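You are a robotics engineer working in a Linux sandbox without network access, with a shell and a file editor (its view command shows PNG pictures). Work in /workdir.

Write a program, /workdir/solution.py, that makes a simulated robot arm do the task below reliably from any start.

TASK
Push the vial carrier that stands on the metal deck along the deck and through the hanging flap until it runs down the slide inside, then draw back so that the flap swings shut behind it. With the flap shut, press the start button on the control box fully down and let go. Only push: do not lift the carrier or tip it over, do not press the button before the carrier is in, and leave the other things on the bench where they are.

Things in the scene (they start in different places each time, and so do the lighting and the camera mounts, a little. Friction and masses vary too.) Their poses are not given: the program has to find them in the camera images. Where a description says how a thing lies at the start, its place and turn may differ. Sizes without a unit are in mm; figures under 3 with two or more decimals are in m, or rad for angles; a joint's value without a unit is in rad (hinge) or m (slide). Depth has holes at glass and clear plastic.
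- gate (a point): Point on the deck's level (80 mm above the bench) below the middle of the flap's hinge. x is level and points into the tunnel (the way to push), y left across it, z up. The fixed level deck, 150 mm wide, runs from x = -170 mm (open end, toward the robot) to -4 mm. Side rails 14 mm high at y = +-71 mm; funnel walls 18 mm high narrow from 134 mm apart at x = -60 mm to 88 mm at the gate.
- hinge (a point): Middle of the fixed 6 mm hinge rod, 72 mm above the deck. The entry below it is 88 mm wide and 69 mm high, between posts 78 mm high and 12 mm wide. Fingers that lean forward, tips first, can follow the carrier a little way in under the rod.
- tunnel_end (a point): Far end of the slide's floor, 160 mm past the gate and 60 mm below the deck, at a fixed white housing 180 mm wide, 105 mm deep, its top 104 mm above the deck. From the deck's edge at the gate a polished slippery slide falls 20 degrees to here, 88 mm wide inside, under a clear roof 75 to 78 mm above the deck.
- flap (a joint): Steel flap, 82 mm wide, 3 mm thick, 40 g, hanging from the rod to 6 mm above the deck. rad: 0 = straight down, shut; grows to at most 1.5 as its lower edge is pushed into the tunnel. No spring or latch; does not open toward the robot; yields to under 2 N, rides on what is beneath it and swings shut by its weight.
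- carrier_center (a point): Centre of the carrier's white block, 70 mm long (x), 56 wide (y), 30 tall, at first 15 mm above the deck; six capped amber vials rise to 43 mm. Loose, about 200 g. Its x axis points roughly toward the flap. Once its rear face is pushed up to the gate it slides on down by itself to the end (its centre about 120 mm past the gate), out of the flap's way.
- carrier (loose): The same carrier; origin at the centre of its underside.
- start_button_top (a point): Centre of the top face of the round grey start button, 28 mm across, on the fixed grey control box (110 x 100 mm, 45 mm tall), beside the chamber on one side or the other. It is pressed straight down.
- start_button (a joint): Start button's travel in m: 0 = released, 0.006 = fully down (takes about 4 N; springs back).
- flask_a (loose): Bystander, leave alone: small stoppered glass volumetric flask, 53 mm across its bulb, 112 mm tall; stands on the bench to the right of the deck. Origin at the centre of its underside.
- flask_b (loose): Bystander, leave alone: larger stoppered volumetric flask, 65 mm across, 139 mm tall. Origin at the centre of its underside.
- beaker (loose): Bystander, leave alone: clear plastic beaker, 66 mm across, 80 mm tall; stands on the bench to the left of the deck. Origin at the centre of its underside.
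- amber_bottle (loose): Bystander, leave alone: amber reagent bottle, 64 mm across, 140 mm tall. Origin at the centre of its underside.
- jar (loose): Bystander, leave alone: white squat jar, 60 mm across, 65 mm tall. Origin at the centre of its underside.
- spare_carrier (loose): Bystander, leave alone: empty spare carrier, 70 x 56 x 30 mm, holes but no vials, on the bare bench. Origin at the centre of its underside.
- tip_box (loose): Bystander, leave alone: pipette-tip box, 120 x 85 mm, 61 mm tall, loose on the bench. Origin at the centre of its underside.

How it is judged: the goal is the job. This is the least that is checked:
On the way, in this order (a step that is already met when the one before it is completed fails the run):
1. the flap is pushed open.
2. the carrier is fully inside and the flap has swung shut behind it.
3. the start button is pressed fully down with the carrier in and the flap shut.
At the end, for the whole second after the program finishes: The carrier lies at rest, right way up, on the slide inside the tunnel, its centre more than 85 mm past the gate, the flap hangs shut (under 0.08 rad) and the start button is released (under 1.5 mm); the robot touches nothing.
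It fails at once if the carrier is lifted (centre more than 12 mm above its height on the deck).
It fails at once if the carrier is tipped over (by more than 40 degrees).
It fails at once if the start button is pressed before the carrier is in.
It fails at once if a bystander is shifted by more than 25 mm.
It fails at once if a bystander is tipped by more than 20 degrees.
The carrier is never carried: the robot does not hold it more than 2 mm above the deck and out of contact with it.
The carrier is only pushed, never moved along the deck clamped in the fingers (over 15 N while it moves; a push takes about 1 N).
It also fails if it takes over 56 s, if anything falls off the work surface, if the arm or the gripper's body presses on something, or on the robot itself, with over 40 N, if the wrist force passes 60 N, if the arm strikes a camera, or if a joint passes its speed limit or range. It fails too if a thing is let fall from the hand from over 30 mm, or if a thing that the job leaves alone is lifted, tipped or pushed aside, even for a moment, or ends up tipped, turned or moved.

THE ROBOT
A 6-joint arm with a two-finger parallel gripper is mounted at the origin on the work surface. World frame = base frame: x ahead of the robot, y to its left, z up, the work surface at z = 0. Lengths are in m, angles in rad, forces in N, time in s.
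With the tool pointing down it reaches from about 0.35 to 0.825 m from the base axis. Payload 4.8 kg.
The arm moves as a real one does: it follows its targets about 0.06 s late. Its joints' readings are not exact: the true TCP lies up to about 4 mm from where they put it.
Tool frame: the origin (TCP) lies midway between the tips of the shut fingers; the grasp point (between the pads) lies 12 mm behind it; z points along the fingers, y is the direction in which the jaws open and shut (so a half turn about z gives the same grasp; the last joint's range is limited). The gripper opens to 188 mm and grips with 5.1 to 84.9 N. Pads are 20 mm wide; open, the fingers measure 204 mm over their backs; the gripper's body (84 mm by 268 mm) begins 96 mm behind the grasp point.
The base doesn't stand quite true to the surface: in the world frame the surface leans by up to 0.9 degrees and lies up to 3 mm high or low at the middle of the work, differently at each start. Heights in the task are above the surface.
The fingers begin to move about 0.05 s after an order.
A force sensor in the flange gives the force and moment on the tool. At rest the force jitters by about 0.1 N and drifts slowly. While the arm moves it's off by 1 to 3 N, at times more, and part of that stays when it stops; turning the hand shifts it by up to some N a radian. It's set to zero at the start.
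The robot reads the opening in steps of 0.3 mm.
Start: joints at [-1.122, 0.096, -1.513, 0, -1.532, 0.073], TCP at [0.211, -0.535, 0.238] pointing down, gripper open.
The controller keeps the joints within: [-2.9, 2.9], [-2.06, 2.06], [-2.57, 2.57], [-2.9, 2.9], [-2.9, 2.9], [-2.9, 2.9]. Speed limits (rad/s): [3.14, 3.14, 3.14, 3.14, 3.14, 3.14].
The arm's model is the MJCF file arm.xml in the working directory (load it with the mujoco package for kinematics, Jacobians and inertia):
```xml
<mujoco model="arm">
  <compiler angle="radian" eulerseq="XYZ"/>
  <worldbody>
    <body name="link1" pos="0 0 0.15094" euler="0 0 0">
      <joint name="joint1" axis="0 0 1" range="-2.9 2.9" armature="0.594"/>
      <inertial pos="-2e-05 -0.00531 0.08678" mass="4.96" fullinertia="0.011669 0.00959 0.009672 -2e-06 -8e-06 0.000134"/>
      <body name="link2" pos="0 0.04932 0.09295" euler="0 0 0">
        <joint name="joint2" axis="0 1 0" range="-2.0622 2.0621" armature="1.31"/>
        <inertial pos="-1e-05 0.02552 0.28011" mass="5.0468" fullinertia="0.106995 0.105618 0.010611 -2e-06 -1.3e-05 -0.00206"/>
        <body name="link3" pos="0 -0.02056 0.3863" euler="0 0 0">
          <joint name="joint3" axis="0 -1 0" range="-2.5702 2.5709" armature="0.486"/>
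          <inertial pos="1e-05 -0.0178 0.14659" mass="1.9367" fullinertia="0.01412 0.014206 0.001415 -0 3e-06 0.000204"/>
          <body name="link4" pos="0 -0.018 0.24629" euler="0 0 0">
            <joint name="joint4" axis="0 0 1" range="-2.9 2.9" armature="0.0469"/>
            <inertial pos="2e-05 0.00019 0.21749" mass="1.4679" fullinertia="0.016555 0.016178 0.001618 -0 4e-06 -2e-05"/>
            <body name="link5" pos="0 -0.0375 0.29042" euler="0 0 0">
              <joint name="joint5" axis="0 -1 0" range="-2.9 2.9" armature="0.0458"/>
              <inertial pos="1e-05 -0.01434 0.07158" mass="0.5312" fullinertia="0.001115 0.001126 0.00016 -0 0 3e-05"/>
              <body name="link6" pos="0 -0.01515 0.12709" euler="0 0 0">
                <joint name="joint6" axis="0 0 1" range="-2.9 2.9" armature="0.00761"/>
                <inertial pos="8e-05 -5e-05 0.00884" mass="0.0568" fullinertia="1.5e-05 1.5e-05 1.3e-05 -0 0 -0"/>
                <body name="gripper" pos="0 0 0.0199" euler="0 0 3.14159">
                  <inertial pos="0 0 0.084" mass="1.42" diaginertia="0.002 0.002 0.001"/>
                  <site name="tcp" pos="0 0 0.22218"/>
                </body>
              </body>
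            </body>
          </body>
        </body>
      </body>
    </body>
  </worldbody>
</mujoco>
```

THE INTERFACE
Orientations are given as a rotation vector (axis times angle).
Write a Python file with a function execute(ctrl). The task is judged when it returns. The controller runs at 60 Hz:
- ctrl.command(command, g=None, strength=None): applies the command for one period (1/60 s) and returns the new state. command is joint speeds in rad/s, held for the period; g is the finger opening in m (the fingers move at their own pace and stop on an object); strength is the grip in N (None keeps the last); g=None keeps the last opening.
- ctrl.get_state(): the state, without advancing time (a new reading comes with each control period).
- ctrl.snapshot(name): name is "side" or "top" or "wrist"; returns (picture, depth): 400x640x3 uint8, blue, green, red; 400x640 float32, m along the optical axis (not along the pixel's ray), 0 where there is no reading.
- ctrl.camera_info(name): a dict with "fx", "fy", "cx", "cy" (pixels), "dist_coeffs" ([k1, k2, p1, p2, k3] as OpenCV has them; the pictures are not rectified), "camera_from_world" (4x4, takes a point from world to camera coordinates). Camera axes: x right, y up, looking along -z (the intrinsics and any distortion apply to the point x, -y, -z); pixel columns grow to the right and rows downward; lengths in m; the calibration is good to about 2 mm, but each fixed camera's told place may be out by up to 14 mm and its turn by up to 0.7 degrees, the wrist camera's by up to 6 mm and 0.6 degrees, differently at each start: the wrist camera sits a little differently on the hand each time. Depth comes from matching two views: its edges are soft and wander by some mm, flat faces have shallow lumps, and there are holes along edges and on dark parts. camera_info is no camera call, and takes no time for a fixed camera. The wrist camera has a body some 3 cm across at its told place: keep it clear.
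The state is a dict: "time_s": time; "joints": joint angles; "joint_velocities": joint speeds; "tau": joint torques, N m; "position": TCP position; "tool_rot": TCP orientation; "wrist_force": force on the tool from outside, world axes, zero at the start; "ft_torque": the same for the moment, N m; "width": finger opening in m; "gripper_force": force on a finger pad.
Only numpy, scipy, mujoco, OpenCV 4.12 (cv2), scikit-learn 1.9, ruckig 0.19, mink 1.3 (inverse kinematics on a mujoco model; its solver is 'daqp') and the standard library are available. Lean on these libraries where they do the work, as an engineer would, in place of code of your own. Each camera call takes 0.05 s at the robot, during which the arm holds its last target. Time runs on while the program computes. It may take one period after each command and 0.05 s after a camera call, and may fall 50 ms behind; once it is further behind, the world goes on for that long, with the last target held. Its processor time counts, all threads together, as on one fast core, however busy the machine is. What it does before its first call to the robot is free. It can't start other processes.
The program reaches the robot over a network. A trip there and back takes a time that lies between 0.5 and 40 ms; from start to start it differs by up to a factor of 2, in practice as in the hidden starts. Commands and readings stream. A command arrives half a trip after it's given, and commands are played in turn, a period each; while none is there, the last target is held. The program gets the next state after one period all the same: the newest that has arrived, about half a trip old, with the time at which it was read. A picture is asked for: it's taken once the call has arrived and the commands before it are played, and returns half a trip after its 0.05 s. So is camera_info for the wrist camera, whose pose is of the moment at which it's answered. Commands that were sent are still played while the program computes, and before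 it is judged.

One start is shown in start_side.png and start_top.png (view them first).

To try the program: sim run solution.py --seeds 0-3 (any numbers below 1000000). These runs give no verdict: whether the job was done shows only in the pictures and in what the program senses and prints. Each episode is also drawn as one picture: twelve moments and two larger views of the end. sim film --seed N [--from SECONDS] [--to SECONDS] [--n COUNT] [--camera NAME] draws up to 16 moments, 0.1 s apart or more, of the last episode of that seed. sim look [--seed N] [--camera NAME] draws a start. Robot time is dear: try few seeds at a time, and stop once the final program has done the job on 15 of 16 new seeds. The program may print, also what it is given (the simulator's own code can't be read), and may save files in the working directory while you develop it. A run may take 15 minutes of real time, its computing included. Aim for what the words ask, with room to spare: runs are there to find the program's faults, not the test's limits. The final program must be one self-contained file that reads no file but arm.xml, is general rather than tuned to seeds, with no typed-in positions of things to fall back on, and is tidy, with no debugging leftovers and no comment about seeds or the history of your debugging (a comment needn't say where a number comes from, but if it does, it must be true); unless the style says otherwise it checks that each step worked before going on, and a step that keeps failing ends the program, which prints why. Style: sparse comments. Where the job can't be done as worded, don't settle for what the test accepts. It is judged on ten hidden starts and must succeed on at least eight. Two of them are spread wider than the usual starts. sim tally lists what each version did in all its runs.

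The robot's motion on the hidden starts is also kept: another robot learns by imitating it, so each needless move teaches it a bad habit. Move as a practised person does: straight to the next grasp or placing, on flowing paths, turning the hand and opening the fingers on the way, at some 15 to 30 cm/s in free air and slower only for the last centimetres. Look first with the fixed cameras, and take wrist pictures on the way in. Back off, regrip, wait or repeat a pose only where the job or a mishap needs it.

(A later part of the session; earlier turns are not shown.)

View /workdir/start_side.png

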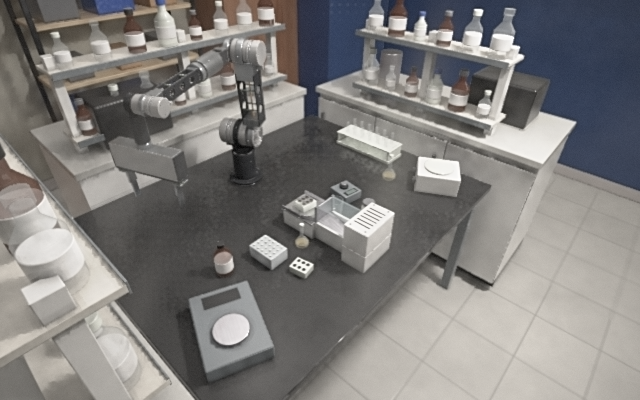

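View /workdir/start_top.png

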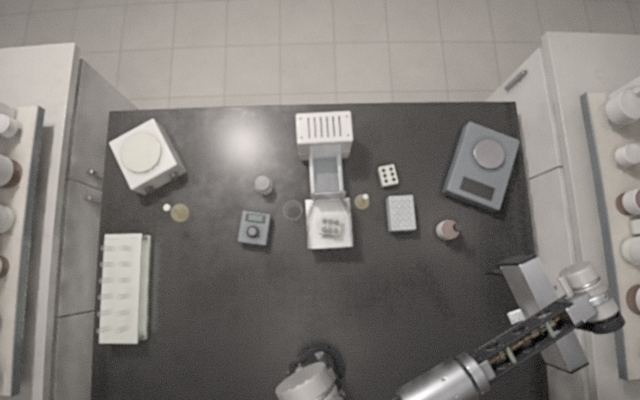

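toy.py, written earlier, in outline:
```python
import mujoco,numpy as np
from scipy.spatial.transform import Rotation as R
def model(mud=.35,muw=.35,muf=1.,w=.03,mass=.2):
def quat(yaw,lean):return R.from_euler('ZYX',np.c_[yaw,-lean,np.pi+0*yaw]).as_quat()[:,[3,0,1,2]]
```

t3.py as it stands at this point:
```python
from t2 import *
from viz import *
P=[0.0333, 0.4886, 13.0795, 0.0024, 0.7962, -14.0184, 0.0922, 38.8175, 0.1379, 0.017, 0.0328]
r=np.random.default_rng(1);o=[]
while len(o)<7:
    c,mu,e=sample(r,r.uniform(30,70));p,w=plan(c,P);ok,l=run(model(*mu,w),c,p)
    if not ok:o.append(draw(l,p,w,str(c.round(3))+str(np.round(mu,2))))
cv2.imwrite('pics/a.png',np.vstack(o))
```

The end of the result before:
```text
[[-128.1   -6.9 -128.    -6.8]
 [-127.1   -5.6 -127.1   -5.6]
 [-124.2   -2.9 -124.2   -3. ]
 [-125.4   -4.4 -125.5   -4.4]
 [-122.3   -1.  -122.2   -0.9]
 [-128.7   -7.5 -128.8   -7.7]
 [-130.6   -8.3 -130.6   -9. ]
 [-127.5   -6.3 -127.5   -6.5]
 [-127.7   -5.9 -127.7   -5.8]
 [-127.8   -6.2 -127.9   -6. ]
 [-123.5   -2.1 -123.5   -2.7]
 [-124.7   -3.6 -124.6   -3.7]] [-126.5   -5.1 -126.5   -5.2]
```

```bash
cd /workdir; cat > solution.py <<'E'
"""Push the vial carrier through the flap, then press the start button.

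A hand pose is (x, y, z, yaw, lean); lean tilts the fingers forward, tips first.
"""
import cv2
import mink
import mujoco
import numpy as np
from scipy.interpolate import BPoly, make_interp_spline
from scipy.ndimage import uniform_filter1d
from scipy.optimize import least_squares
from scipy.spatial.transform import Rotation

DT = 1 / 60
FREE_SPEED, PUSH_SPEED, PRESS_SPEED = 0.28, 0.06, 0.015
ACCELERATION = 0.7
JOINT_SPEED = 2.2
POSE_METRIC = np.array([1, 1, 1, 0.07, 0.07])

DECK_HEIGHT, BUTTON_HEIGHT, BUTTON_TRAVEL = 0.080, 0.066, 0.006
CARRIER_HALF = np.array([0.035, 0.028])
PAD_FRONT, BODY_EDGE = 0.010, -0.1265
TIP_HEIGHT, TIP_LEAD = 0.014, 0.009
LOOK_LEAN, GATE_LEAN = 0.30, 0.55
JAM_FORCE, PRESS_FORCE = 10.0, 8.0
ATTEMPTS = 4


class StepFailed(Exception):
    pass


def turn(angle):
    c, s = np.cos(angle), np.sin(angle)
    return np.array([[c, -s], [s, c]])


def curve(*controls):
    return BPoly(np.array(controls)[:, None], [0, 1])(np.linspace(0, 1, 120))


class Frame:
    """A frame whose z axis is square to the bench."""

    def __init__(self, origin, yaw, slope):
        self.origin, self.yaw, self.slope = np.asarray(origin), yaw, slope
        tilt = Rotation.from_rotvec([slope[1], -slope[0], 0])
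        self.axes = (tilt * Rotation.from_euler("z", yaw)).as_matrix()

    def local(self, points):
        return (points - self.origin) @ self.axes

    def world(self, poses):
        poses = np.array(poses, float)
        poses[..., :3] = poses[..., :3] @ self.axes.T + self.origin
        poses[..., 3:4] += self.yaw
        return poses


class Camera:
    def __init__(self, ctrl, name):
        self.ctrl, self.name = ctrl, name
        info = ctrl.camera_info(name)
        matrix = np.array([[info["fx"], 0, info["cx"]], [0, info["fy"], info["cy"]], [0, 0, 1]])
        pixels = np.dstack(np.meshgrid(np.arange(640.0), np.arange(400.0))).reshape(-1, 1, 2)
        x, y = cv2.undistortPoints(pixels, matrix, np.asarray(info["dist_coeffs"]))[:, 0].T
        self.rays = np.c_[x, -y, -np.ones_like(x)]
        self.mount = np.linalg.inv(info["camera_from_world"])

    def points(self):
        depth = self.ctrl.snapshot(self.name)[1].ravel()
        seen = np.compress(depth > 0, self.rays * depth[:, None], axis=0)
        return seen @ self.mount[:3, :3].T + self.mount[:3, 3]


class WristCamera(Camera):
    """Its mount is kept in the tool frame and corrected from its view of the open gripper."""

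    def __init__(self, ctrl):
        super().__init__(ctrl, "wrist")
        self.mount = np.linalg.inv(self.tool()) @ self.mount
        x, y, z = super().points().T
        pads = (abs(z + 0.03) < 0.018) & (abs(y) < 0.12) & (abs(x) < 0.03)
        left, right = pads & (y > 0), pads & (y < 0)
        body = (z < -0.1) & (abs(y) < 0.05)
        if min(left.sum(), right.sum(), body.sum()) < 100:
            raise StepFailed("the wrist camera does not see the gripper")
        body &= abs(x - np.median(x[body])) < 0.001
        error = [np.percentile(x[pads], 95) - PAD_FRONT,
                 (np.median(y[left]) + np.median(y[right])) / 2,
                 np.percentile(z[body], 99) - BODY_EDGE]
        self.mount[:3, 3] -= np.clip(error, -0.008, 0.008)

    def tool(self):
        state = self.ctrl.get_state()
        pose = np.eye(4)
        pose[:3, :3] = Rotation.from_rotvec(state["tool_rot"]).as_matrix()
        pose[:3, 3] = state["position"]
        return pose

    def points(self):
        points, tool = super().points(), self.tool()
        beyond_tips = np.compress(points[:, 2] > 0.008, points, axis=0)
        return beyond_tips @ tool[:3, :3].T + tool[:3, 3]


def crop(points, x, y, z):
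    keep = np.ones(len(points), bool)
    for values, (low, high) in zip(points.T, (x, y, z)):
        keep &= (values > low) & (values < high)
    return np.compress(keep, points, axis=0)


def fit_plane(points):
    """Coefficients of z = a x + b y + c for the plane that most of the points lie on."""
    basis = np.c_[points[:, :2], np.ones(len(points))]
    plane = np.array([0, 0, np.median(points[:, 2])])
    for band in (0.02, 0.01, 0.005):
        near = abs(points[:, 2] - basis @ plane) < band
        plane = np.linalg.lstsq(basis[near], points[near, 2], rcond=None)[0]
    return plane


def outlines(points, cell):
    """Outlines of the patches the points cover from above, without specks and thin strips."""
    if not len(points):
        return []
    corner = points[:, :2].min(0) - 3 * cell
    cells = np.rint((points[:, :2] - corner) / cell).astype(int)
    grid = np.zeros(cells.max(0)[::-1] + 4, np.uint8)
    grid[cells[:, 1], cells[:, 0]] = 1
    for operation in (cv2.MORPH_CLOSE, cv2.MORPH_OPEN):
        grid = cv2.morphologyEx(grid, operation, np.ones((3, 3), np.uint8))
    contours = cv2.findContours(grid, cv2.RETR_EXTERNAL, cv2.CHAIN_APPROX_NONE)[0]
    return [(contour[:, 0] * cell + corner).astype(np.float32) for contour in contours]


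def rectangles(points, heights, size):
    """Centres of the patches between two heights that have about this size, best first."""
    layer = points[(points[:, 2] > heights[0]) & (points[:, 2] < heights[1])]
    boxes = [cv2.minAreaRect(outline) for outline in outlines(layer, 0.004)]
    ranked = sorted((abs(np.sort(sides) - np.sort(size)).sum(), centre) for centre, sides, _ in boxes)
    return [np.array(centre) for misfit, centre in ranked if misfit < 0.05]


def find_gate(points):
    for housing in rectangles(points, (0.172, 0.196), (0.180, 0.105)):
        beyond_tunnel = points[np.hypot(*(points[:, :2] - housing).T) > 0.21]
        for deck in rectangles(beyond_tunnel, (0.071, 0.13), (0.166, 0.150)):
            axis = housing - deck
            length = np.linalg.norm(axis)
            if abs(length - 0.295) < 0.025:
                return deck + 0.087 * axis / length, np.arctan2(axis[1], axis[0])
    raise StepFailed("the deck and its housing were not found")


def find_button(points):
    raised = points[(points[:, 2] > 0.054) & (points[:, 2] < 0.075)]
    for box in rectangles(points, (0.037, 0.053), (0.110, 0.100)):
        knob = raised[np.hypot(*(raised[:, :2] - box).T) < 0.046, :2]
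        if len(knob) > 25 and knob.std(0).max() < 0.014:
            return knob.mean(0)
    raise StepFailed("the start button was not found")


def find_carrier(points, cell):
    """The carrier's (x, y, yaw) from points in the gate frame; None if the deck is bare."""
    tops = crop(points, (-0.2, -0.008), (-0.068, 0.068), (0.024, 0.05))
    outline = max(outlines(tops, cell), key=cv2.contourArea, default=None)
    if outline is None or cv2.contourArea(outline) < 0.001:
        return None
    centre, _, angle = cv2.minAreaRect(outline)
    edge = outline[outline[:, 0] < -0.012]

    def misfit(pose):
        return (abs((edge - pose[:2]) @ turn(pose[2])) - CARRIER_HALF).max(1)

    fits = [least_squares(misfit, [*centre, np.radians(angle + quarter)], loss="soft_l1",
                          f_scale=0.002, x_scale=[1, 1, 30], max_nfev=12) for quarter in (0, 90)]
    return min(fits, key=lambda fit: fit.cost).x


def survey(top):
    """Rough gate frame, with the carrier's pose and the button's top in that frame."""
    points = crop(top.points(), (0.15, 1.1), (-0.6, 0.6), (-0.05, 0.25))
    plane = fit_plane(points[::11])
    bench = Frame([0, 0, plane[2]], 0, plane[:2])
    points = points[bench.local(points)[:, 2] > 0.03]
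    place, yaw = find_gate(bench.local(points))
    gate = Frame(bench.world([*place, DECK_HEIGHT]), yaw, bench.slope)
    button = bench.world([*find_button(bench.local(points)), BUTTON_HEIGHT])
    carrier = find_carrier(gate.local(points), 0.003)
    if carrier is None:
        raise StepFailed("no carrier was found on the deck")
    return gate, carrier, gate.local(button)


def close_look(wrist, rough):
    """Gate frame from the deck, flap and posts, with the carrier's pose in it."""
    points = wrist.points()
    bench = crop(points[::23], (0.1, 0.85), (-0.6, 0.6), (-0.025, 0.025))
    if len(bench) < 100:
        raise StepFailed("the wrist camera does not see the bench")
    level = Frame(rough.origin, rough.yaw, fit_plane(bench)[:2])
    near = crop(level.local(points), (-0.22, 0.04), (-0.1, 0.1), (-0.03, 0.11))
    deck = crop(near, (-0.15, -0.03), (-0.06, 0.06), (-0.03, 0.03))
    if len(deck) < 500:
        raise StepFailed("the wrist camera does not see the deck")
    z = np.percentile(deck[:, 2], 30)
    z = np.median(deck[abs(deck[:, 2] - z) < 0.004, 2])
    front = crop(near, (-0.03, 0.04), (-0.09, 0.09), (z + 0.048, z + 0.07))
    if len(front) < 100:
        raise StepFailed("the wrist camera does not see the flap")
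    x = np.median(front[:, 0])
    y = np.percentile(front[abs(front[:, 0] - x) < 0.006, 1], [2, 98]).mean()
    shift = np.array([x + 0.0015, y, z])
    carrier = find_carrier(near - shift, 0.0015)
    if carrier is None:
        raise StepFailed("the wrist camera does not see the carrier")
    return Frame(level.world(shift), level.yaw, level.slope), carrier


def flap_is_shut(points):
    lower_half = crop(points, (-0.012, 0.06), (-0.035, 0.035), (0.012, 0.036))
    return len(lower_half) > 100 and abs(np.median(lower_half[:, 0]) + 0.0015) < 0.0035


def retry(step, *args):
    for _ in range(ATTEMPTS - 1):
        try:
            return step(*args)
        except StepFailed as failure:
            print(f"Trying again: {failure}")
    return step(*args)


class Arm:
    def __init__(self, ctrl):
        self.config = mink.Configuration(mujoco.MjModel.from_xml_path("arm.xml"))
        self.task = mink.FrameTask("tcp", "site", position_cost=1.0, orientation_cost=0.2)
        self.limits = [mink.ConfigurationLimit(self.config.model, min_distance_from_limits=0.03)]
        self.ctrl, self.state = ctrl, ctrl.get_state()
        self.config.update(np.array(self.state["joints"]))
        forward = Rotation.from_rotvec(self.state["tool_rot"]).apply([1, 0, 0])
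        self.pose = np.r_[self.state["position"], np.arctan2(forward[1], forward[0]), 0]

    def step(self, pose, opening=None):
        rotation = mink.SO3.from_rpy_radians(np.pi, -pose[4], pose[3])
        self.task.set_target(mink.SE3.from_rotation_and_translation(rotation, pose[:3]))
        speeds = mink.solve_ik(self.config, [self.task], DT, "daqp", 1e-6, limits=self.limits)
        speeds /= max(1, abs(speeds).max() / JOINT_SPEED)
        self.config.integrate_inplace(speeds, DT)
        self.pose, self.state = pose, self.ctrl.command(speeds, opening)

    def travel(self, path, speed, opening=None):
        """Run smoothly along the poses within the speed given for each, yielding every period."""
        lengths = np.linalg.norm(np.diff(path, axis=0) * POSE_METRIC, axis=1) + 1e-9
        ramp = 2 * ACCELERATION * np.r_[0, np.cumsum(lengths)]
        squared = np.r_[0, np.broadcast_to(speed, len(path))[1:-1] ** 2, 0]
        speeds = np.sqrt(np.minimum(np.minimum.accumulate(squared - ramp) + ramp,
                                    np.minimum.accumulate((squared + ramp)[::-1])[::-1] - ramp))
        times = np.r_[0, np.cumsum(2 * lengths / (speeds[1:] + speeds[:-1]))]
        ticks = np.arange(-3 * DT, times[-1] + 5 * DT, DT).clip(0, times[-1])
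        for pose in uniform_filter1d(make_interp_spline(times, path, k=1)(ticks), 9, axis=0, mode="nearest"):
            self.step(pose, opening)
            yield self.state

    def move(self, path, speed=FREE_SPEED, opening=None):
        for _ in self.travel(path, speed, opening):
            pass


def rear_face(carrier, near=None):
    """Heading of the push, the carrier's half sizes along and across it, and the finger opening."""
    _, y, yaw = carrier
    # A carrier that lies diagonally is easiest to square up toward the nearer rail.
    near = np.clip(12 * y, -0.12, 0.12) if near is None else near
    quarters = round((yaw - near) / (np.pi / 2))
    half = CARRIER_HALF[::-1] if quarters % 2 else CARRIER_HALF
    return yaw - quarters * np.pi / 2, half, 2 * half[1] - 0.036


def hand_pose(gate, place, heading):
    """Pushing pose in the gate frame: leaning more toward the gate, less near the robot's base."""
    reach = np.hypot(*gate.world([*place, 0])[:2])
    lean = min(np.interp(place[0], [-0.11, -0.01], [LOOK_LEAN, GATE_LEAN]),
               np.interp(reach, [0.30, 0.50], [0.05, 0.60]))
    return np.array([*place, TIP_HEIGHT, heading, lean])


STEER = [0.035, 0.48, 10, 0.002, 0.12, 30, 0.14, 0.0]


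def plan_push(gate, centre, heading, half, depth):
    """Hand poses that keep both fingertips on the rear face and steer it square into the gate."""
    radius, drift, aim, margin, ease, centring, most, pivot = STEER
    stride = 0.002
    corners = half * [[1, 1], [1, -1], [-1, 1], [-1, -1]]
    centre, poses = np.array(centre), []
    while True:
        poses.append(hand_pose(gate, centre - turn(heading)[:, 0] * (half[0] + TIP_LEAD), heading))
        if poses[-1][0] >= depth:
            return np.array(poses)
        steer = np.clip((heading + np.clip(aim * centre[1], -most, most)) / ease, -1, 1)
        sideways = drift * steer - np.clip(centring * centre[1], -0.4, 0.4) * (1 - abs(steer))
        centre += stride * turn(heading) @ [1, sideways]
        heading -= steer * stride / radius
        x, y = (centre + corners @ turn(heading).T).T
        room = np.interp(x, [-0.06, 0], [0.067, 0.044]) - margin
        blocked = max(0, (y - room).max()) - max(0, (-y - room).max())
        blocked = np.clip(blocked, -1.5 * stride, 1.5 * stride)
        centre[1] -= blocked
        heading -= pivot * steer * abs(blocked)


def viewpoint(gate, carrier, heading, half):
    place = carrier[:2] - turn(heading)[:, 0] * (half[0] + 0.025)
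    return gate.world([*place, 0.10, heading, LOOK_LEAN])


def push(arm, gate, stroke, opening):
    """Come down behind the carrier and run the stroke; stop early if something resists."""
    start = stroke[0]
    behind = start - np.r_[0.016 * turn(start[3])[:, 0], 0, 0, 0]
    above = behind + [0, 0, 0.03, 0, 0]
    path = np.vstack([curve(arm.pose, *gate.world([above, behind, behind, start])), gate.world(stroke[1:])])
    speed = np.interp(gate.local(path[:, :3])[:, 2], [0.02, 0.07], [PUSH_SPEED, FREE_SPEED])
    unloaded = arm.state["wrist_force"]
    for state in arm.travel(path, speed, opening):
        if np.linalg.norm(state["wrist_force"] - unloaded) > JAM_FORCE:
            print("The push met resistance")
            return


def draw_back(arm, gate):
    x, y, _ = gate.local(arm.pose[:3])
    heading = arm.pose[3] - gate.yaw
    back = -turn(heading)[:, 0]
    clear = hand_pose(gate, [x, y] + 0.02 * back, heading) + [0, 0, 0.012, 0, 0]
    raised = hand_pose(gate, [x, y] + 0.05 * back, heading) + [0, 0, 0.055, 0, 0]
    arm.move(curve(arm.pose, *gate.world([clear, raised])))


def load_carrier(arm, wrist, gate, carrier, heading):
    for attempt in range(ATTEMPTS):
        heading, half, opening = rear_face(carrier, heading)
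        push(arm, gate, plan_push(gate, carrier[:2], heading, half, 0.002 + 0.002 * attempt), opening)
        draw_back(arm, gate)
        for _ in range(8):
            points = gate.local(wrist.points())
            carrier, heading = find_carrier(points, 0.0015), None
            if carrier is not None:
                print("The carrier is still on the deck")
                break
            if flap_is_shut(points):
                return
        else:
            print("The carrier is holding the flap open")
            carrier = np.array([0.01, 0, 0])
    raise StepFailed("the carrier would not go through the flap")


def press_button(arm, gate, button):
    def over(height):
        return gate.world([*button[:2], button[2] + height, 0, 0])

    lifted = (2 * arm.pose + over(0)) / 3
    lifted[2] = over(0.12)[2]
    path = curve(arm.pose, lifted, over(0.12), over(0.09), over(0.012))
    for _ in range(ATTEMPTS):
        path = np.vstack([path, curve(path[-1], over(-0.016))[1:]])
        speed = np.interp(path[:, 2] - over(0)[2], [0.006, 0.06], [PRESS_SPEED, FREE_SPEED])
        unloaded, bottomed = arm.state["wrist_force"][2], False
        for state in arm.travel(path, speed, 0.0):
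            height, force = state["position"][2] - over(0)[2], state["wrist_force"][2]
            if height > 0.008:
                unloaded += 0.2 * (force - unloaded)
            if force - unloaded > PRESS_FORCE:
                bottomed = True
                break
        arm.move(curve(arm.pose, over(0.035)))
        if bottomed:
            return
        path = arm.pose[None]
    raise StepFailed("the start button would not go down")


def execute(ctrl):
    cv2.setNumThreads(1)
    arm = Arm(ctrl)
    try:
        gate, carrier, button = retry(survey, Camera(ctrl, "top"))
        wrist = retry(WristCamera, ctrl)
        heading, half, opening = rear_face(carrier)
        view = viewpoint(gate, carrier, heading, half)
        level = 0.1 * arm.pose + 0.9 * view
        level[2] = arm.pose[2]
        arm.move(curve(arm.pose, level, view), opening=opening)
        gate, carrier = retry(close_look, wrist, gate)
        load_carrier(arm, wrist, gate, carrier, heading)
        press_button(arm, gate, button)
        print("Done: the carrier is in, the flap is shut and the button was pressed")
    except StepFailed as failure:
        print(f"Stopped: {failure}")
E
cat > hook.py <<'E'

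import pickle,time as _t
_ex=execute
class _C:
    def __init__(s,c):s.c=c;s.log=[];s.pics=[]
    def command(s,v,g=None):
        st=s.c.command(v,g);s.log.append((st,v,_A[0].pose.copy(),_A[0].config.q.copy()));return st
    def get_state(s):return s.c.get_state()
    def camera_info(s,n):return s.c.camera_info(n)
    def snapshot(s,n):
        a=s.c.get_state();r=s.c.snapshot(n);s.pics.append((n,r,a,s.c.get_state()));return r
_A=[];_R={}
_ai=Arm.__init__
def _i(s,c):_A.append(s);_ai(s,c)
Arm.__init__=_i
def _w(n):
    f=globals()[n]
    def g(*a):
        r=f(*a);_R.setdefault(n,[]).append([(x.origin,x.yaw,x.slope) if isinstance(x,Frame) else x for x in r] if isinstance(r,tuple) else r)
        if n=='flap_is_shut':_R.setdefault('flap',[]).append(a[0])
        if n=='close_look':_R['mount']=a[0].mount
        return r
    globals()[n]=g
for _n in('survey','close_look','plan_push','flap_is_shut','find_carrier'):_w(_n)
def execute(ctrl):
    c=_C(ctrl);_ex(c)
    end={n:ctrl.snapshot(n) for n in('top','wrist')}
    f='data/r_%d.pkl'%_t.time_ns();print('FILE',f)
    pickle.dump(dict(log=c.log,pics=c.pics,R=_R,end=end,info={n:ctrl.camera_info(n) for n in('top','wrist')}),open(f,'wb'))
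E
cat > go.sh <<'E'
cat solution.py hook.py $2 > dev.py; sim run dev.py --seeds $1 > out.txt; grep -v -e FILE -e printed: out.txt
awk '/^seed [0-9]+:/{s=$2;sub(":","",s)} /FILE/{print "mv",$2,"data/r" s ".pkl"}' out.txt | sh
E
cat > an.py <<'E'
import sys,pickle,numpy as np,cv2
from solution import *
np.set_printoptions(suppress=True,linewidth=170,precision=1)
ims=[]
for s in sys.argv[2:]:
    d=pickle.load(open(f'data/r{s}.pkl','rb'));R=d['R'];g0=Frame(*R['survey'][0][0]);g=Frame(*R['close_look'][0][0]);k=[1e3,1e3,57.3]
    print(s,'gate',g.origin*1e3,round(g.yaw*57.3,1),'shift',g0.local(g.origin)*1e3,'car',R['survey'][0][1]*k,R['close_look'][0][1]*k,'btn',R['survey'][0][2]*1e3)
    for p in R.get('flap',[]):
        l=crop(p,(-0.012, 0.06), (-0.035, 0.035), (0.012, 0.036));print('   flap',len(l),round(np.median(l[:,0])*1e3,1))
    if sys.argv[1]!='0':
        for n,r,a,b in d['pics']:print(n,a['time_s'],b['time_s'],(b['position']-a['position'])*1e3)
        for i,(st,v,p,q) in enumerate(d['log']):
            P=g.local(st['position'])
            if i%(int(sys.argv[1]) if P[2]<.03 else 20)==0 or P[2]<-.012:print('%.2f'%st['time_s'],P*1e3,(g.local(p[:3])-P)*1e3,round((p[3]-g.yaw)*57.3),st['wrist_force']@g.axes,round(st['width']*1e3))
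    ims.append(np.vstack([cv2.resize(d['end']['top'][0][90:290,220:420],(400,400),interpolation=2),d['pics'][-1][1][0][:340,120:520],d['end']['wrist'][0][120:320,120:520]]))
while len(ims)%4 and len(ims)>4:ims.append(ims[0]*0)
cv2.imwrite('pics/a.png',np.vstack([np.hstack(ims[i:i+4]) for i in range(0,len(ims),4)]))
E
sh go.sh 1; python an.py 6 1
```

```text
seed 1: ran (12.07 s, 0.05 s of it while the program computed)
  peaks (forces smoothed over 0.04 s; joint_speed as a share of its limit): {'wrist_N': 9.62, 'joint_speed': 0.22}
    Done: the carrier is in, the flap is shut and the button was pressed
seed 1 drawn, picture: /workdir/pics/film_14_1.png
1 run
1 gate [603.1  31.   80.2] 13.3 shift [  1.4 -16.7   4.3] car [-112.5   -0.5  179.8] [-104.2   -2.3  177.3] btn [ -89.  -248.5  -14. ]
   flap 447 -2.4
top 0.0 0.05 [-0. -0.  0.]
wrist 0.1 0.1583 [ 0. -0.  0.]
wrist 2.8417 2.8917 [ 0.3  0.  -0.5]
wrist 7.4083 7.4583 [-0.3 -0.4 -0. ]
0.17 [-513.3 -460.2  156.3] [-0.   0.  -0.1] -82 [ 0.1 -0.  -0.1] 188
0.51 [-502.5 -444.7  158. ] [ 3.9  5.2 -1.9] -78 [-0.5 -0.2  0.7] 126
0.84 [-456.2 -375.6  158.1] [ 6.8  5.3 -2.6] -67 [1.1 0.3 0.9] 45
1.18 [-404.2 -301.2  156.5] [ 8.1  5.7 -3. ] -54 [ 0.9  2.2 -0.4] 20
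1.51 [-351.4 -226.9  153. ] [ 8.6  6.3 -3.3] -41 [2.  3.  0.8] 20
1.84 [-298.4 -152.9  147. ] [ 8.9  7.  -3.6] -28 [2.3 4.2 1.9] 20
2.17 [-245.3  -79.3  136.6] [ 8.9  7.6 -4.2] -15 [3.2 5.6 0.8] 20
2.51 [-193.5   -6.1  118.4] [ 5.8  2.5 -7.3] -4 [2.8 9.6 1.5] 20
2.84 [-174.8   16.8   98.2] [ 1.3 -0.9 -1.7] 0 [1.6 6.4 0.9] 20
3.23 [-170.8   12.8   80.7] [ 0.8 -2.5 -5.8] -1 [2.2 6.2 1.9] 20
3.62 [-163.4    2.4   21.8] [ 1.5 -1.6 -1.6] -3 [1.7 5.5 0.2] 20
3.73 [-160.4    1.7   16.6] [ 2.  -1.2 -0.8] -3 [2.2 6.2 1.2] 20
3.83 [-158.4    1.2   10.5] [ 5.6 -1.1  3.7] -3 [ 0.6  6.2 -1.2] 20
3.92 [-151.8   -0.4   11.3] [ 4.2 -0.8  2.8] -2 [1.8 6.6 1.1] 20
4.03 [-147.1   -2.8   11.9] [ 3.8 -0.7  2.1] 0 [-0.6  6.3  1.1] 20
4.12 [-142.3   -5.7   11.9] [4.7 1.7 2.1] 1 [0.5 6.  1.1] 20
4.22 [-136.5   -7.3   12.3] [4.9 4.  1.7] 1 [0.8 5.7 0.1] 20
4.33 [-129.7   -5.1   12.8] [4.  2.6 1.2] 1 [0.7 6.1 0.6] 20
4.42 [-123.1   -3.2   13.3] [3.4 1.4 0.7] 1 [0.6 5.1 0.9] 20
4.53 [-116.7   -1.9   13.6] [2.9 0.6 0.4] 1 [1.6 6.1 0.5] 20
4.62 [-110.3   -0.9   13.8] [2.5 0.  0.2] 0 [1.5 5.6 1. ] 20
4.72 [-104.4   -0.6   13.9] [ 2.5 -0.   0.1] 0 [1.  6.1 0.7] 20
4.83 [-98.3  -0.9  14.4] [ 2.2  0.5 -0.4] 0 [1.1 6.1 1. ] 20
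4.92 [-92.1  -0.4  14.6] [ 2.   0.1 -0.6] 0 [0.3 6.  0.4] 20
5.03 [-86.   -0.   14.8] [ 1.8 -0.2 -0.8] 0 [0.7 5.9 0.9] 20
5.12 [-80.    0.2  14.9] [ 1.7 -0.4 -0.9] 0 [0.7 6.  1.5] 20
5.22 [-73.9   0.4  15. ] [ 1.6 -0.5 -1. ] 0 [0.8 6.5 1. ] 20
5.33 [-68.    0.5  15. ] [ 1.5 -0.6 -1. ] 0 [-0.1  6.2  1.3] 20
5.42 [-62.    0.6  15.1] [ 1.5 -0.6 -1.1] 0 [-0.   5.7  0.6] 20
5.53 [-56.    0.6  15.1] [ 1.4 -0.7 -1.1] 0 [0.4 5.9 1.7] 20
5.62 [-50.1   0.7  15.1] [ 1.4 -0.7 -1.1] 0 [-0.8  6.3  1.8] 20
5.72 [-44.1   0.7  15.1] [ 1.3 -0.8 -1.1] 0 [-0.5  6.1  2.4] 20
5.83 [-38.2   0.8  15.1] [ 1.3 -0.8 -1.1] 0 [-0.1  5.8  2.2] 20
5.92 [-32.5   0.9  14.8] [ 1.5 -1.  -0.8] 0 [-0.   6.7  1.3] 20
6.03 [-26.8   1.1  14.4] [ 1.7 -1.1 -0.4] 0 [0.3 5.8 1.5] 20
6.12 [-21.2   1.1  14.1] [ 2.  -1.1 -0.1] 0 [0.3 6.3 1.6] 20
6.22 [-15.6   1.2  13.6] [ 2.3 -1.2  0.4] 0 [0.1 6.6 2. ] 20
6.33 [-11.6   1.6  11.1] [ 4.3 -1.6  2.9] 0 [-0.3  6.2  1.5] 20
6.42 [-6.8  1.9  9.5] [ 5.4 -1.9  4.5] 0 [0.5 6.5 1.5] 20
6.53 [-0.   1.9 11.6] [ 2.7 -1.9  2.4] 0 [1.2 5.5 2. ] 20
6.62 [ 2.5  2.  12.4] [ 1.2 -2.   1.6] 0 [0.9 6.3 1.9] 20
6.72 [ 2.9  1.9 12.8] [-0.  -1.9  1.7] 0 [0.6 6.2 2.4] 20
6.83 [ 0.9  2.  14.6] [-2.8 -2.   3.4] 0 [ 0.6  6.6 -0.1] 20
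6.92 [-5.3  2.7 23.9] [-6.2 -2.7  2.5] 0 [1.2 6.5 1.2] 20
7.22 [-40.2   3.5  60.2] [-2.7 -3.5  4. ] 0 [0.3 5.5 2. ] 20
7.61 [-47.1   0.7  68.9] [ 0.4 -3.   1. ] 0 [0.7 6.6 0.5] 6
7.94 [-53.7 -41.5  85.1] [ -1.9 -11.2  -0.3] 0 [1.8 6.6 2.4] 1
8.28 [ -68.  -130.7   96.2] [ -3.2 -12.3  -2.4] 0 [1.4 6.2 1.4] 1
8.61 [ -82.  -219.9   79.2] [-3.7 -9.  -8.6] 0 [3.3 6.7 1.2] 1
8.88 [ -85.9 -251.    26.6] [-3.1  2.8 -9.3] 0 [2.8 4.7 0. ] 1
8.97 [ -87.5 -249.8   12.2] [-1.5  1.4 -5.9] 0 [ 2.3  6.  -1. ] 1
9.07 [ -88.7 -249.5    3.5] [-0.4  1.1 -3.9] 0 [ 2.6  5.5 -0.5] 1
9.18 [ -89.1 -249.4   -1.9] [ 0.   0.9 -2.7] 0 [3.2 5.7 0.1] 1
9.28 [ -89.4 -249.3   -5.3] [ 0.4  0.8 -1.8] 0 [ 2.8  6.5 -0.3] 1
9.38 [ -89.5 -249.1   -7.4] [ 0.5  0.6 -1.4] 0 [2.4 5.5 0.2] 1
9.47 [ -89.3 -248.6   -9. ] [ 0.2  0.1 -1.2] 0 [2.9 5.8 0.2] 1
9.57 [ -89.2 -248.2  -10.6] [ 0.1 -0.2 -1.2] 0 [2.9 6.  1.5] 1
9.68 [ -89.2 -248.2  -11.9] [ 0.1 -0.2 -1.4] 0 [3.  5.8 2. ] 1
9.69 [ -89.2 -248.2  -12.1] [ 0.1 -0.2 -1.4] 0 [3.1 5.7 2.3] 1
9.71 [ -89.2 -248.2  -12.4] [ 0.1 -0.2 -1.4] 0 [2.8 5.8 2.4] 1
9.72 [ -89.2 -248.2  -12.6] [ 0.1 -0.2 -1.4] 0 [2.7 5.3 2.4] 1
9.74 [ -89.2 -248.2  -12.8] [ 0.1 -0.2 -1.4] 0 [2.6 5.5 3.2] 1
9.76 [ -89.2 -248.2  -13.1] [ 0.1 -0.2 -1.4] 0 [2.3 5.5 2.9] 1
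9.78 [ -89.2 -248.2  -13.3] [ 0.1 -0.2 -1.4] 0 [2.  5.6 3.1] 1
9.79 [ -89.2 -248.2  -13.6] [ 0.1 -0.2 -1.4] 0 [2.  5.2 3.1] 1
9.81 [ -89.2 -248.2  -13.8] [ 0.1 -0.2 -1.4] 0 [2.1 5.2 3.3] 1
9.82 [ -89.2 -248.2  -14.1] [ 0.1 -0.2 -1.4] 0 [2.1 5.4 3.2] 1
9.84 [ -89.2 -248.2  -14.3] [ 0.1 -0.2 -1.4] 0 [2.  5.3 3.4] 1
9.86 [ -89.2 -248.2  -14.6] [ 0.1 -0.2 -1.4] 0 [2.  5.2 3.2] 1
9.88 [ -89.2 -248.2  -14.8] [ 0.1 -0.2 -1.4] 0 [2.  5.3 3.4] 1
9.89 [ -89.2 -248.2  -15.1] [ 0.1 -0.2 -1.4] 0 [2.1 5.1 3.4] 1
9.91 [ -89.2 -248.2  -15.3] [ 0.1 -0.2 -1.4] 0 [1.7 5.2 3.4] 1
9.93 [ -89.2 -248.2  -15.6] [ 0.1 -0.2 -1.4] 0 [1.7 5.3 3.6] 1
9.94 [ -89.2 -248.2  -15.8] [ 0.1 -0.2 -1.4] 0 [1.8 5.2 3.5] 1
9.96 [ -89.2 -248.2  -16.1] [ 0.1 -0.2 -1.4] 0 [1.8 4.9 3.7] 1
9.97 [ -89.2 -248.2  -16.3] [ 0.1 -0.2 -1.4] 0 [1.8 5.1 3.6] 1
9.99 [ -89.2 -248.2  -16.5] [ 0.1 -0.2 -1.5] 0 [1.6 5.5 7.1] 1
10.01 [ -89.2 -248.2  -16.4] [ 0.1 -0.2 -1.8] 0 [2.1 5.1 6.3] 1
10.03 [ -89.2 -248.2  -16.4] [ 0.1 -0.2 -2.1] 0 [1.9 5.  6.4] 1
10.04 [ -89.2 -248.2  -16.5] [ 0.1 -0.2 -2.2] 0 [2.2 4.9 9. ] 1
10.06 [ -89.2 -248.2  -16.5] [ 0.1 -0.2 -2.5] 0 [2.1 5.2 9.3] 1
10.07 [ -89.2 -248.2  -16.5] [ 0.1 -0.2 -2.5] 0 [2.1 5.  9.5] 1
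10.09 [ -89.2 -248.2  -16.5] [ 0.1 -0.2 -2.4] 0 [2.2 5.2 9.9] 1
10.11 [ -89.2 -248.2  -16.5] [ 0.1 -0.2 -2.3] 0 [ 1.8  5.2 10. ] 1
10.12 [ -89.2 -248.2  -16.5] [ 0.1 -0.2 -2.2] 0 [2.1 5.2 9.8] 1
10.14 [ -89.2 -248.2  -16.5] [ 0.1 -0.2 -1.9] 0 [2.1 4.9 9.6] 1
10.16 [ -89.2 -248.2  -16.5] [ 0.1 -0.2 -1.5] 0 [2.1 4.8 9.7] 1
10.18 [ -89.2 -248.2  -16.5] [ 0.1 -0.2 -1. ] 0 [2.1 5.  9.7] 1
10.19 [ -89.2 -248.2  -16.5] [ 0.1 -0.2 -0.3] 0 [2.2 5.2 9.4] 1
10.21 [ -89.2 -248.2  -16.5] [ 0.1 -0.2  0.6] 0 [2.2 5.  9.7] 1
10.22 [ -89.2 -248.2  -16.5] [ 0.1 -0.2  1.7] 0 [2.3 4.8 9.5] 1
10.24 [ -89.2 -248.2  -16.5] [ 0.1 -0.2  2.9] 0 [2.4 4.9 9.6] 1
10.26 [ -89.2 -248.2  -16.5] [ 0.1 -0.3  4.4] 0 [2.3 4.9 8.4] 1
10.28 [ -89.2 -248.2  -16.4] [ 0.1 -0.2  5.9] 0 [2.1 4.3 5.1] 1
10.29 [ -89.2 -248.2  -16.2] [ 0.2 -0.3  7.6] 0 [4.6 2.6 1.8] 1
10.31 [ -89.4 -248.   -15.7] [ 0.3 -0.4  9. ] 0 [5.6 2.6 0.7] 1
10.32 [ -89.7 -247.7  -14.6] [ 0.6 -0.7 10.2] 0 [5.4 2.7 0.7] 1
10.34 [ -90.1 -247.3  -13.1] [ 1.1 -1.1 11. ] 0 [ 4.9  4.  -0. ] 1
10.38 [ -91.1 -246.5   -9.2] [ 2.1 -1.9 11.7] 0 [ 3.4  5.9 -0.7] 1
10.47 [ -92.9 -245.6    5.9] [ 3.8 -2.9  8.7] 0 [3.3 6.2 0.4] 1
10.57 [ -91.3 -246.5   16.8] [ 2.3 -1.9  3.3] 0 [3.  5.9 0.5] 1
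```

View /workdir/pics/film_14_1.png

```bash
cd /workdir; python - <<'E'
import pickle,numpy as np
np.set_printoptions(suppress=True,linewidth=170,precision=2)
d=pickle.load(open('data/r1.pkl','rb'))
for st,v,p,q in d['log'][150:430:5]:print('%.2f'%st['time_s'],v,((q-st['joints'])*1e3).round(1))
E
```

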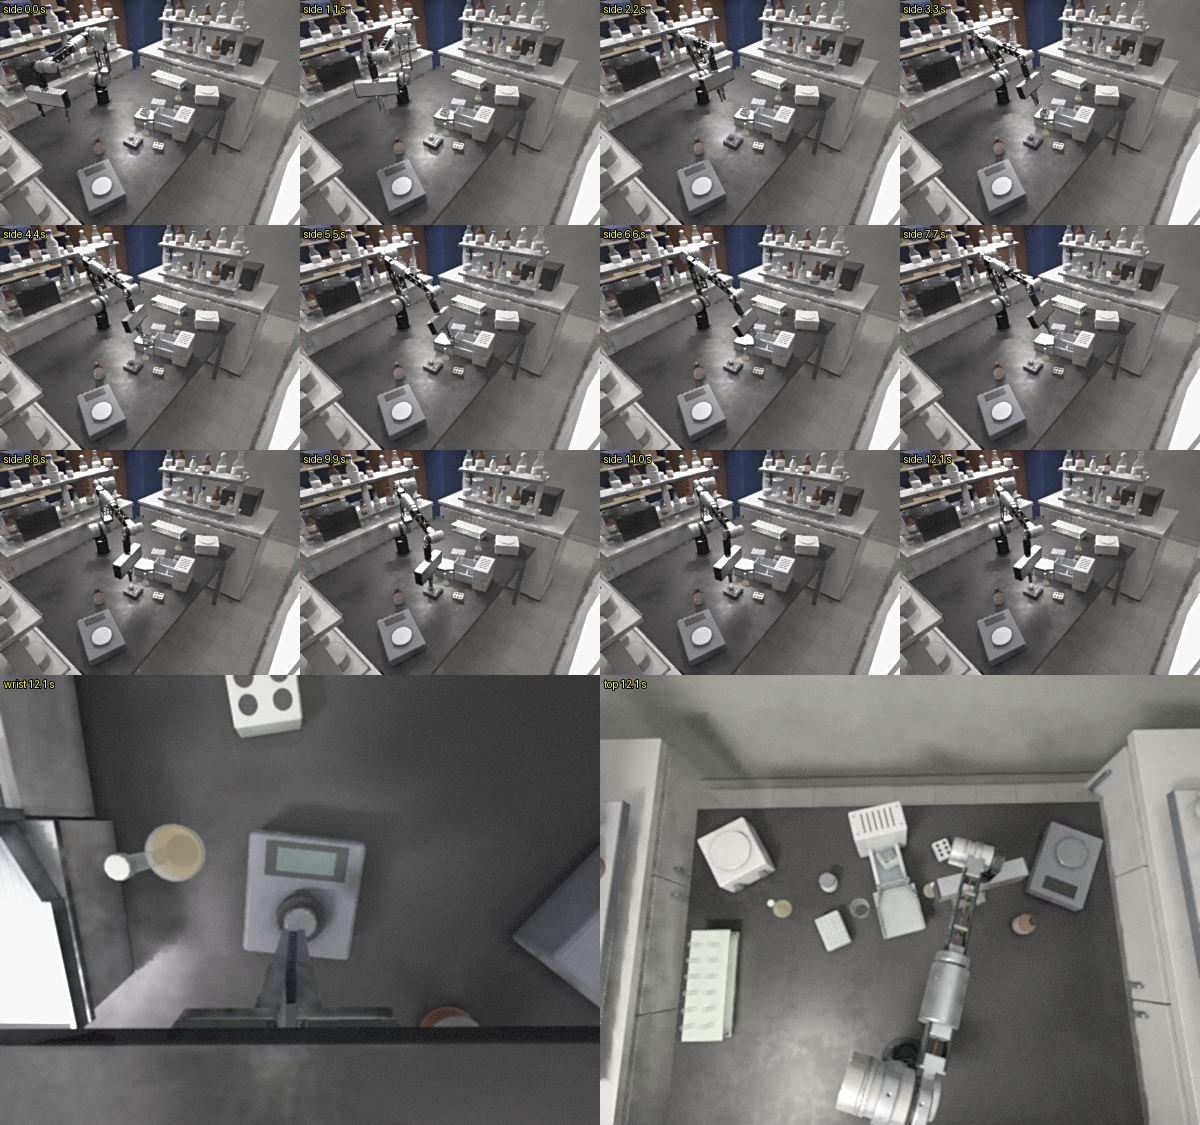

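```text
2.67 [ 0.11  0.05 -0.06  0.02  0.13 -0.04] [-2.8 10.7 -5.5  7.1 17.7 -1.6]
2.76 [ 0.03  0.02 -0.02  0.01  0.05 -0.01] [-5.6  6.6 -2.8  6.1 10.8 -0.3]
2.84 [ 0.  0. -0.  0.  0. -0.] [-6.1  3.6 -1.1  5.7  6.4  0.3]
2.98 [-0.01  0.01 -0.02 -0.    0.04  0.  ] [-6.4  2.2 -1.5  5.6  5.1  0.6]
3.06 [-0.03  0.05 -0.08 -0.    0.13  0.01] [-8.   3.4 -4.1  5.2  8.4  1.3]
3.14 [-0.05  0.11 -0.15 -0.01  0.26  0.02] [-9.1  5.7 -7.7  4.4 14.1  2.3]
3.23 [-0.07  0.17 -0.22 -0.01  0.39  0.03] [ -9.4   8.3 -11.1   3.9  20.3   2.4]
3.31 [-0.06  0.2  -0.24 -0.01  0.45  0.03] [ -9.   10.2 -12.7   3.3  24.4   2.5]
3.39 [-0.04  0.17 -0.19 -0.    0.36  0.02] [ -7.6   9.1 -10.1   3.   22.3   2. ]
3.48 [-0.02  0.14 -0.12 -0.    0.26  0.01] [-6.3  6.9 -6.1  2.9 17.4  1.5]
3.56 [-0.01  0.12 -0.07 -0.    0.19  0.01] [-5.4  5.8 -3.3  2.9 13.1  1.1]
3.64 [ 0.01  0.14 -0.01 -0.    0.15  0.01] [-4.5  6.5 -0.9  2.9 10.5  1. ]
3.73 [ 0.02  0.19  0.07 -0.    0.12  0.02] [-3.4  9.   3.   2.7  8.5  1.2]
3.81 [ 0.02  0.2   0.12 -0.01  0.08  0.02] [-1.6  9.8 10.8  2.1  7.1  1.4]
3.89 [-0.11  0.19  0.14  0.13  0.03 -0.42] [ -5.8   9.4  12.    7.9   4.5 -16.7]
3.98 [-0.18  0.21  0.16  0.21  0.01 -0.7 ] [-12.4  10.   11.1  17.3   2.  -38.1]
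4.06 [-0.05  0.2   0.15  0.08  0.04 -0.28] [ -7.9  10.3  11.   14.2   3.9 -26.4]
4.14 [ 0.04  0.18  0.12 -0.01  0.06  0.03] [ 2.1  8.9  9.6  8.4  5.  -0.9]
4.22 [ 0.07  0.17  0.12 -0.04  0.06  0.13] [7.8 8.  8.2 5.1 5.2 8.1]
4.31 [ 0.07  0.17  0.12 -0.04  0.06  0.14] [7.4 7.9 7.3 1.8 5.1 7.1]
4.39 [ 0.06  0.17  0.12 -0.04  0.06  0.12] [5.2 8.1 6.8 0.3 4.9 4.7]
4.47 [ 0.05  0.17  0.12 -0.03  0.05  0.1 ] [3.  8.2 6.6 1.3 4.8 4.3]
4.56 [ 0.04  0.12  0.08 -0.01  0.1   0.07] [0.8 6.7 4.9 2.6 6.  3.1]
4.64 [0.02 0.05 0.01 0.02 0.17 0.03] [-1.3  2.8  1.   4.4  9.4  1.3]
4.72 [ 0.01  0.04 -0.    0.03  0.19  0.01] [-2.5  1.4 -0.4  6.7 11.3  0.3]
4.81 [ 0.01  0.04 -0.    0.03  0.19  0.  ] [-3.1  1.7 -0.8  9.2 11.5  0. ]
4.89 [ 0.01  0.04 -0.    0.03  0.19 -0.01] [-3.3  2.  -1.1  8.8 11.5 -0.4]
4.97 [ 0.01  0.04 -0.    0.04  0.19 -0.01] [-3.4  2.2 -1.4  8.1 11.5 -1.1]
5.06 [ 0.01  0.04 -0.    0.04  0.19 -0.02] [-3.5  2.2 -1.5  7.7 11.6 -1.8]
5.14 [ 0.01  0.05 -0.    0.04  0.19 -0.02] [-3.5  2.3 -1.7  7.4 11.7 -1.7]
5.22 [ 0.01  0.05 -0.    0.04  0.19 -0.02] [-3.5  2.4 -1.8  7.2 11.7 -1.6]
5.31 [ 0.    0.05 -0.    0.04  0.2  -0.03] [-3.4  2.4 -1.9  7.1 11.8 -1.6]
5.39 [ 0.    0.05 -0.    0.05  0.2  -0.03] [-3.4  2.5 -1.9  7.1 11.9 -1.6]
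5.47 [ 0.    0.05  0.    0.05  0.2  -0.03] [-3.4  2.6 -1.9  7.1 11.8 -1.6]
5.56 [ 0.    0.06  0.    0.05  0.2  -0.03] [-3.4  2.8 -1.9  7.2 11.9 -1.7]
5.64 [ 0.    0.06  0.    0.05  0.2  -0.04] [-3.4  2.9 -1.9  7.3 11.8 -1.8]
5.72 [ 0.    0.06  0.    0.05  0.2  -0.04] [-3.4  3.1 -1.8  7.4 11.7 -1.9]
5.81 [ 0.    0.06  0.    0.06  0.2  -0.04] [-3.4  3.2 -1.6  7.5 11.5 -1.9]
5.89 [ 0.    0.06  0.    0.06  0.2  -0.05] [-3.5  3.1 -1.3  7.4 11.5 -2.1]
5.97 [ 0.    0.07  0.    0.06  0.2  -0.05] [-3.5  3.2 -1.   7.5 11.6 -2.2]
6.06 [ 0.    0.07  0.01  0.06  0.21 -0.05] [-3.5  3.3 -0.6  7.7 11.9 -2.4]
6.14 [ 0.    0.07  0.01  0.07  0.21 -0.05] [-3.5  3.4 -0.1  7.8 12.  -2.5]
6.22 [ 0.01  0.09  0.03  0.06  0.18 -0.04] [-3.4  3.9  1.1  7.6 11.3 -2.3]
6.31 [0.02 0.15 0.11 0.01 0.08 0.01] [-2.8  6.8  7.2  5.7  6.7 -0.2]
6.39 [ 0.02  0.17  0.14 -0.01  0.03  0.03] [-2.4  8.2 13.   3.7  4.9  2.2]
6.47 [ 0.02  0.11  0.09 -0.01  0.02  0.02] [-2.7  6.2  9.5  2.7  2.8  2.3]
6.56 [ 0.    0.03  0.03 -0.    0.01  0.01] [-3.3  2.   4.2  2.3  1.9  1.3]
6.64 [-0.   -0.01 -0.   -0.   -0.01  0.  ] [-3.6 -0.4  1.5  2.2  1.7  0.7]
6.72 [-0.01 -0.08 -0.02 -0.01 -0.08  0.01] [-4.  -4.1 -0.1  1.6 -2.   0.8]
6.81 [-0.02 -0.21 -0.04 -0.05 -0.24  0.04] [ -5.1 -13.7  -2.7   1.  -11.2   1.8]
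6.89 [-0.02 -0.31 -0.01 -0.09 -0.46  0.08] [ -6.9 -19.2  -5.1  -0.5 -20.7   3.6]
6.97 [-0.02 -0.36  0.08 -0.13 -0.67  0.11] [ -8.5 -21.8  -1.6  -2.6 -31.9   5.5]
7.06 [-0.02 -0.29  0.14 -0.12 -0.68  0.1 ] [ -8.9 -19.4   6.9  -2.9 -35.    5.8]
7.14 [-0.01 -0.17  0.13 -0.08 -0.49  0.07] [ -8.7 -12.9   8.3  -1.  -28.4   4.4]
7.22 [-0.   -0.09  0.09 -0.04 -0.28  0.04] [ -8.6  -7.5   5.7   1.1 -18.5   2.7]
7.31 [-0.   -0.03  0.03 -0.01 -0.09  0.01] [-8.3 -3.9  2.8  2.7 -8.   1.3]
```

```bash
cd /workdir; python - <<'E'
s=open('solution.py').read()
a=s.index('STEER = [');b=s.index('def viewpoint')
s=s[:a]+'''STEER = [0.03, 0.06, 0.015, 0.002, 25, 0.35, 1.4, 12, 0.12, 0.036, 0.0]


def plan_push(gate, centre, heading, half, depth):
    """Hand poses that keep both fingertips on the rear face and steer it square into the gate."""
    short, long, drift, margin, centring, most, power = STEER[:7]
    stride = 0.002
    corners = half * [[1, 1], [1, -1], [-1, 1], [-1, -1]]
    squaring_run = np.interp(abs(heading), [0.1, 0.6], [long, short])
    headings = heading * (1 - np.arange(0, 0.3, stride) / squaring_run).clip(0) ** power
    centre, poses = np.array(centre), []
    for heading, following in zip(headings, headings[1:]):
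        poses.append(hand_pose(gate, centre - turn(heading)[:, 0] * (half[0] + TIP_LEAD), heading))
        if poses[-1][0] >= depth:
            break
        centre += turn(heading) @ [stride, drift * (heading - following)]
        centre[1] -= stride * np.clip(centring * centre[1], -most, most) * max(0, 1 - abs(heading) / 0.3)
        x, y = (centre + corners @ turn(following).T).T
        room = np.interp(x, [-0.06, 0], [0.067, 0.044]) - margin
        overlap = max(0, (y - room).max()) - max(0, (-y - room).max())
        centre[1] -= np.clip(overlap, -1.5 * stride, 1.5 * stride)
    return np.array(poses)


'''+s[b:]
s=s.replace("np.clip(12 * y, -0.12, 0.12) if","np.clip(STEER[7] * y, -abs(STEER[8]), abs(STEER[8]))+STEER[10]*np.sin(2*yaw) if").replace("2 * half[1] - 0.036","2 * half[1] - STEER[9]")
s=s.replace("TIP_HEIGHT, TIP_LEAD = 0.014","TIP_HEIGHT, TIP_LEAD = 0.017").replace("[-0.11, -0.01], [LOOK","[-0.16, 0.01], [LOOK")
open('solution.py','w').write(s)
E
cat > t4.py <<'E'
from toy import *
import solution as S_
from multiprocessing import Pool
G=S_.Frame([.58,0,.08],0,[0,0])
def plan(c,P):
    if P is not None:S_.STEER=P
    a,h,w=S_.rear_face(c);p=S_.plan_push(G,c[:2],a,h,.002)
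    return np.vstack([p[0]-[.012*np.cos(a),.012*np.sin(a),0,0,0],p]),w
def sample(r,th=None):
    c=np.array([r.uniform(-.12,-.078),r.uniform(-.018,.018),np.radians(r.uniform(0,90) if th is None else th+r.uniform(0,10))])
    return c,(r.uniform(.2,.55),r.uniform(.2,.5),r.uniform(.6,1.2)),r.normal(size=5)*[.001,.001,.025,.0012,.0012]
def job(A):
    (c,mu,e),P=A;p,w=plan(c+e[:3],P);p[:,:2]+=e[3:];ok,l=run(model(*mu,w),c,p)
    i=np.argmin(abs(l[:,0]+.015));a=abs((l[i,3]+np.pi/4)%(np.pi/2)-np.pi/4)
    return ok,min(25,l[:,4].max()),a,abs(np.diff(p[1:,1])).sum(),abs(l[i,1])
if __name__=='__main__':
  P0=np.array(S_.STEER);S=np.array([.006,.012,.006,.0015,8,.1,.25,5,.06,.003,.05])
  r=np.random.default_rng(0)
  with Pool(4) as Q:
    def rep(P):
        print(P.round(4).tolist())
        for th in range(0,90,10):
            o=np.array(Q.map(job,[(sample(r,th),P) for _ in range(100)]));print(th,o.mean(0).round(3).tolist(),o.max(0).round(3).tolist(),flush=True)
    rep(P0)
    for it in range(10):
        Ps=P0+S*r.normal(size=(28,len(S)));Ps[:,6]=np.maximum(Ps[:,6],1.1);ss=[sample(r) for _ in range(50)]+[sample(r,r.uniform(20,60)) for _ in range(80)]
        o=np.array(Q.map(job,[(s,P) for P in Ps for s in ss])).reshape(28,-1,5)
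        J=((1-o[...,0])+o[...,1]/25+2*o[...,2]**2+2*o[...,3]+3*o[...,4]).mean(1);e=Ps[np.argsort(J)[:7]];P0=e.mean(0);S=.6*S+.45*e.std(0);print(it,J.min(),J.mean(),flush=True)
    rep(P0);print(S.round(4).tolist())
E
time OMP_NUM_THREADS=1 python t4.py
```

```text
[0.03, 0.06, 0.015, 0.002, 25.0, 0.35, 1.4, 12.0, 0.12, 0.036, 0.0]
0 [1.0, 2.659, 0.0, 0.011, 0.004] [1.0, 6.76, 0.001, 0.026, 0.01]
10 [0.97, 3.015, 0.001, 0.024, 0.005] [1.0, 25.0, 0.017, 0.037, 0.017]
20 [0.95, 3.584, 0.001, 0.038, 0.005] [1.0, 25.0, 0.027, 0.056, 0.017]
30 [0.81, 6.989, 0.058, 0.052, 0.007] [1.0, 25.0, 0.668, 0.076, 0.017]
40 [0.73, 8.873, 0.006, 0.065, 0.007] [1.0, 25.0, 0.11, 0.082, 0.017]
50 [0.67, 9.855, 0.057, 0.049, 0.006] [1.0, 25.0, 0.656, 0.083, 0.018]
60 [0.87, 4.969, 0.005, 0.034, 0.007] [1.0, 25.0, 0.42, 0.05, 0.286]
70 [0.78, 7.38, 0.002, 0.021, 0.005] [1.0, 25.0, 0.019, 0.036, 0.01]
80 [0.83, 6.119, 0.002, 0.011, 0.005] [1.0, 25.0, 0.025, 0.021, 0.011]
0 0.5996892189101424 0.7686851401429949
1 0.4508313466758799 0.6162116330729273
2 0.4213639888310458 0.6136421970499935
3 0.48229443704428526 0.5703527687466009
4 0.4756199879695971 0.6087526636707972
5 0.316232548351416 0.45736825225481653
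6 0.35931739682080355 0.47964299240488933
7 0.4304672240658831 0.5279635934800564
8 0.42366766296791797 0.5034307477115686
9 0.3916732871229277 0.4956418210224669
[0.0278, 0.0418, 0.0172, 0.0039, 58.948, 0.4263, 1.5831, 12.6627, 0.1966, 0.0337, 0.0009]
0 [1.0, 2.841, 0.0, 0.01, 0.003] [1.0, 6.071, 0.001, 0.023, 0.009]
10 [1.0, 2.568, 0.0, 0.022, 0.004] [1.0, 6.418, 0.002, 0.04, 0.009]
20 [0.98, 2.8, 0.006, 0.037, 0.004] [1.0, 25.0, 0.519, 0.057, 0.018]
30 [0.95, 3.51, 0.018, 0.054, 0.004] [1.0, 25.0, 0.596, 0.07, 0.018]
40 [0.87, 5.24, 0.007, 0.063, 0.005] [1.0, 25.0, 0.124, 0.079, 0.014]
50 [0.78, 7.687, 0.103, 0.051, 0.005] [1.0, 25.0, 0.692, 0.084, 0.018]
60 [0.84, 6.046, 0.021, 0.034, 0.005] [1.0, 25.0, 0.522, 0.053, 0.018]
70 [0.97, 3.139, 0.001, 0.021, 0.003] [1.0, 25.0, 0.014, 0.039, 0.01]
80 [0.99, 2.89, 0.001, 0.011, 0.003] [1.0, 25.0, 0.028, 0.023, 0.01]
[0.002, 0.0081, 0.0026, 0.0007, 5.6057, 0.0468, 0.1733, 1.6811, 0.0321, 0.0012, 0.0226]

real	7m27.116s
user	29m9.215s
sys	0m2.848s
```

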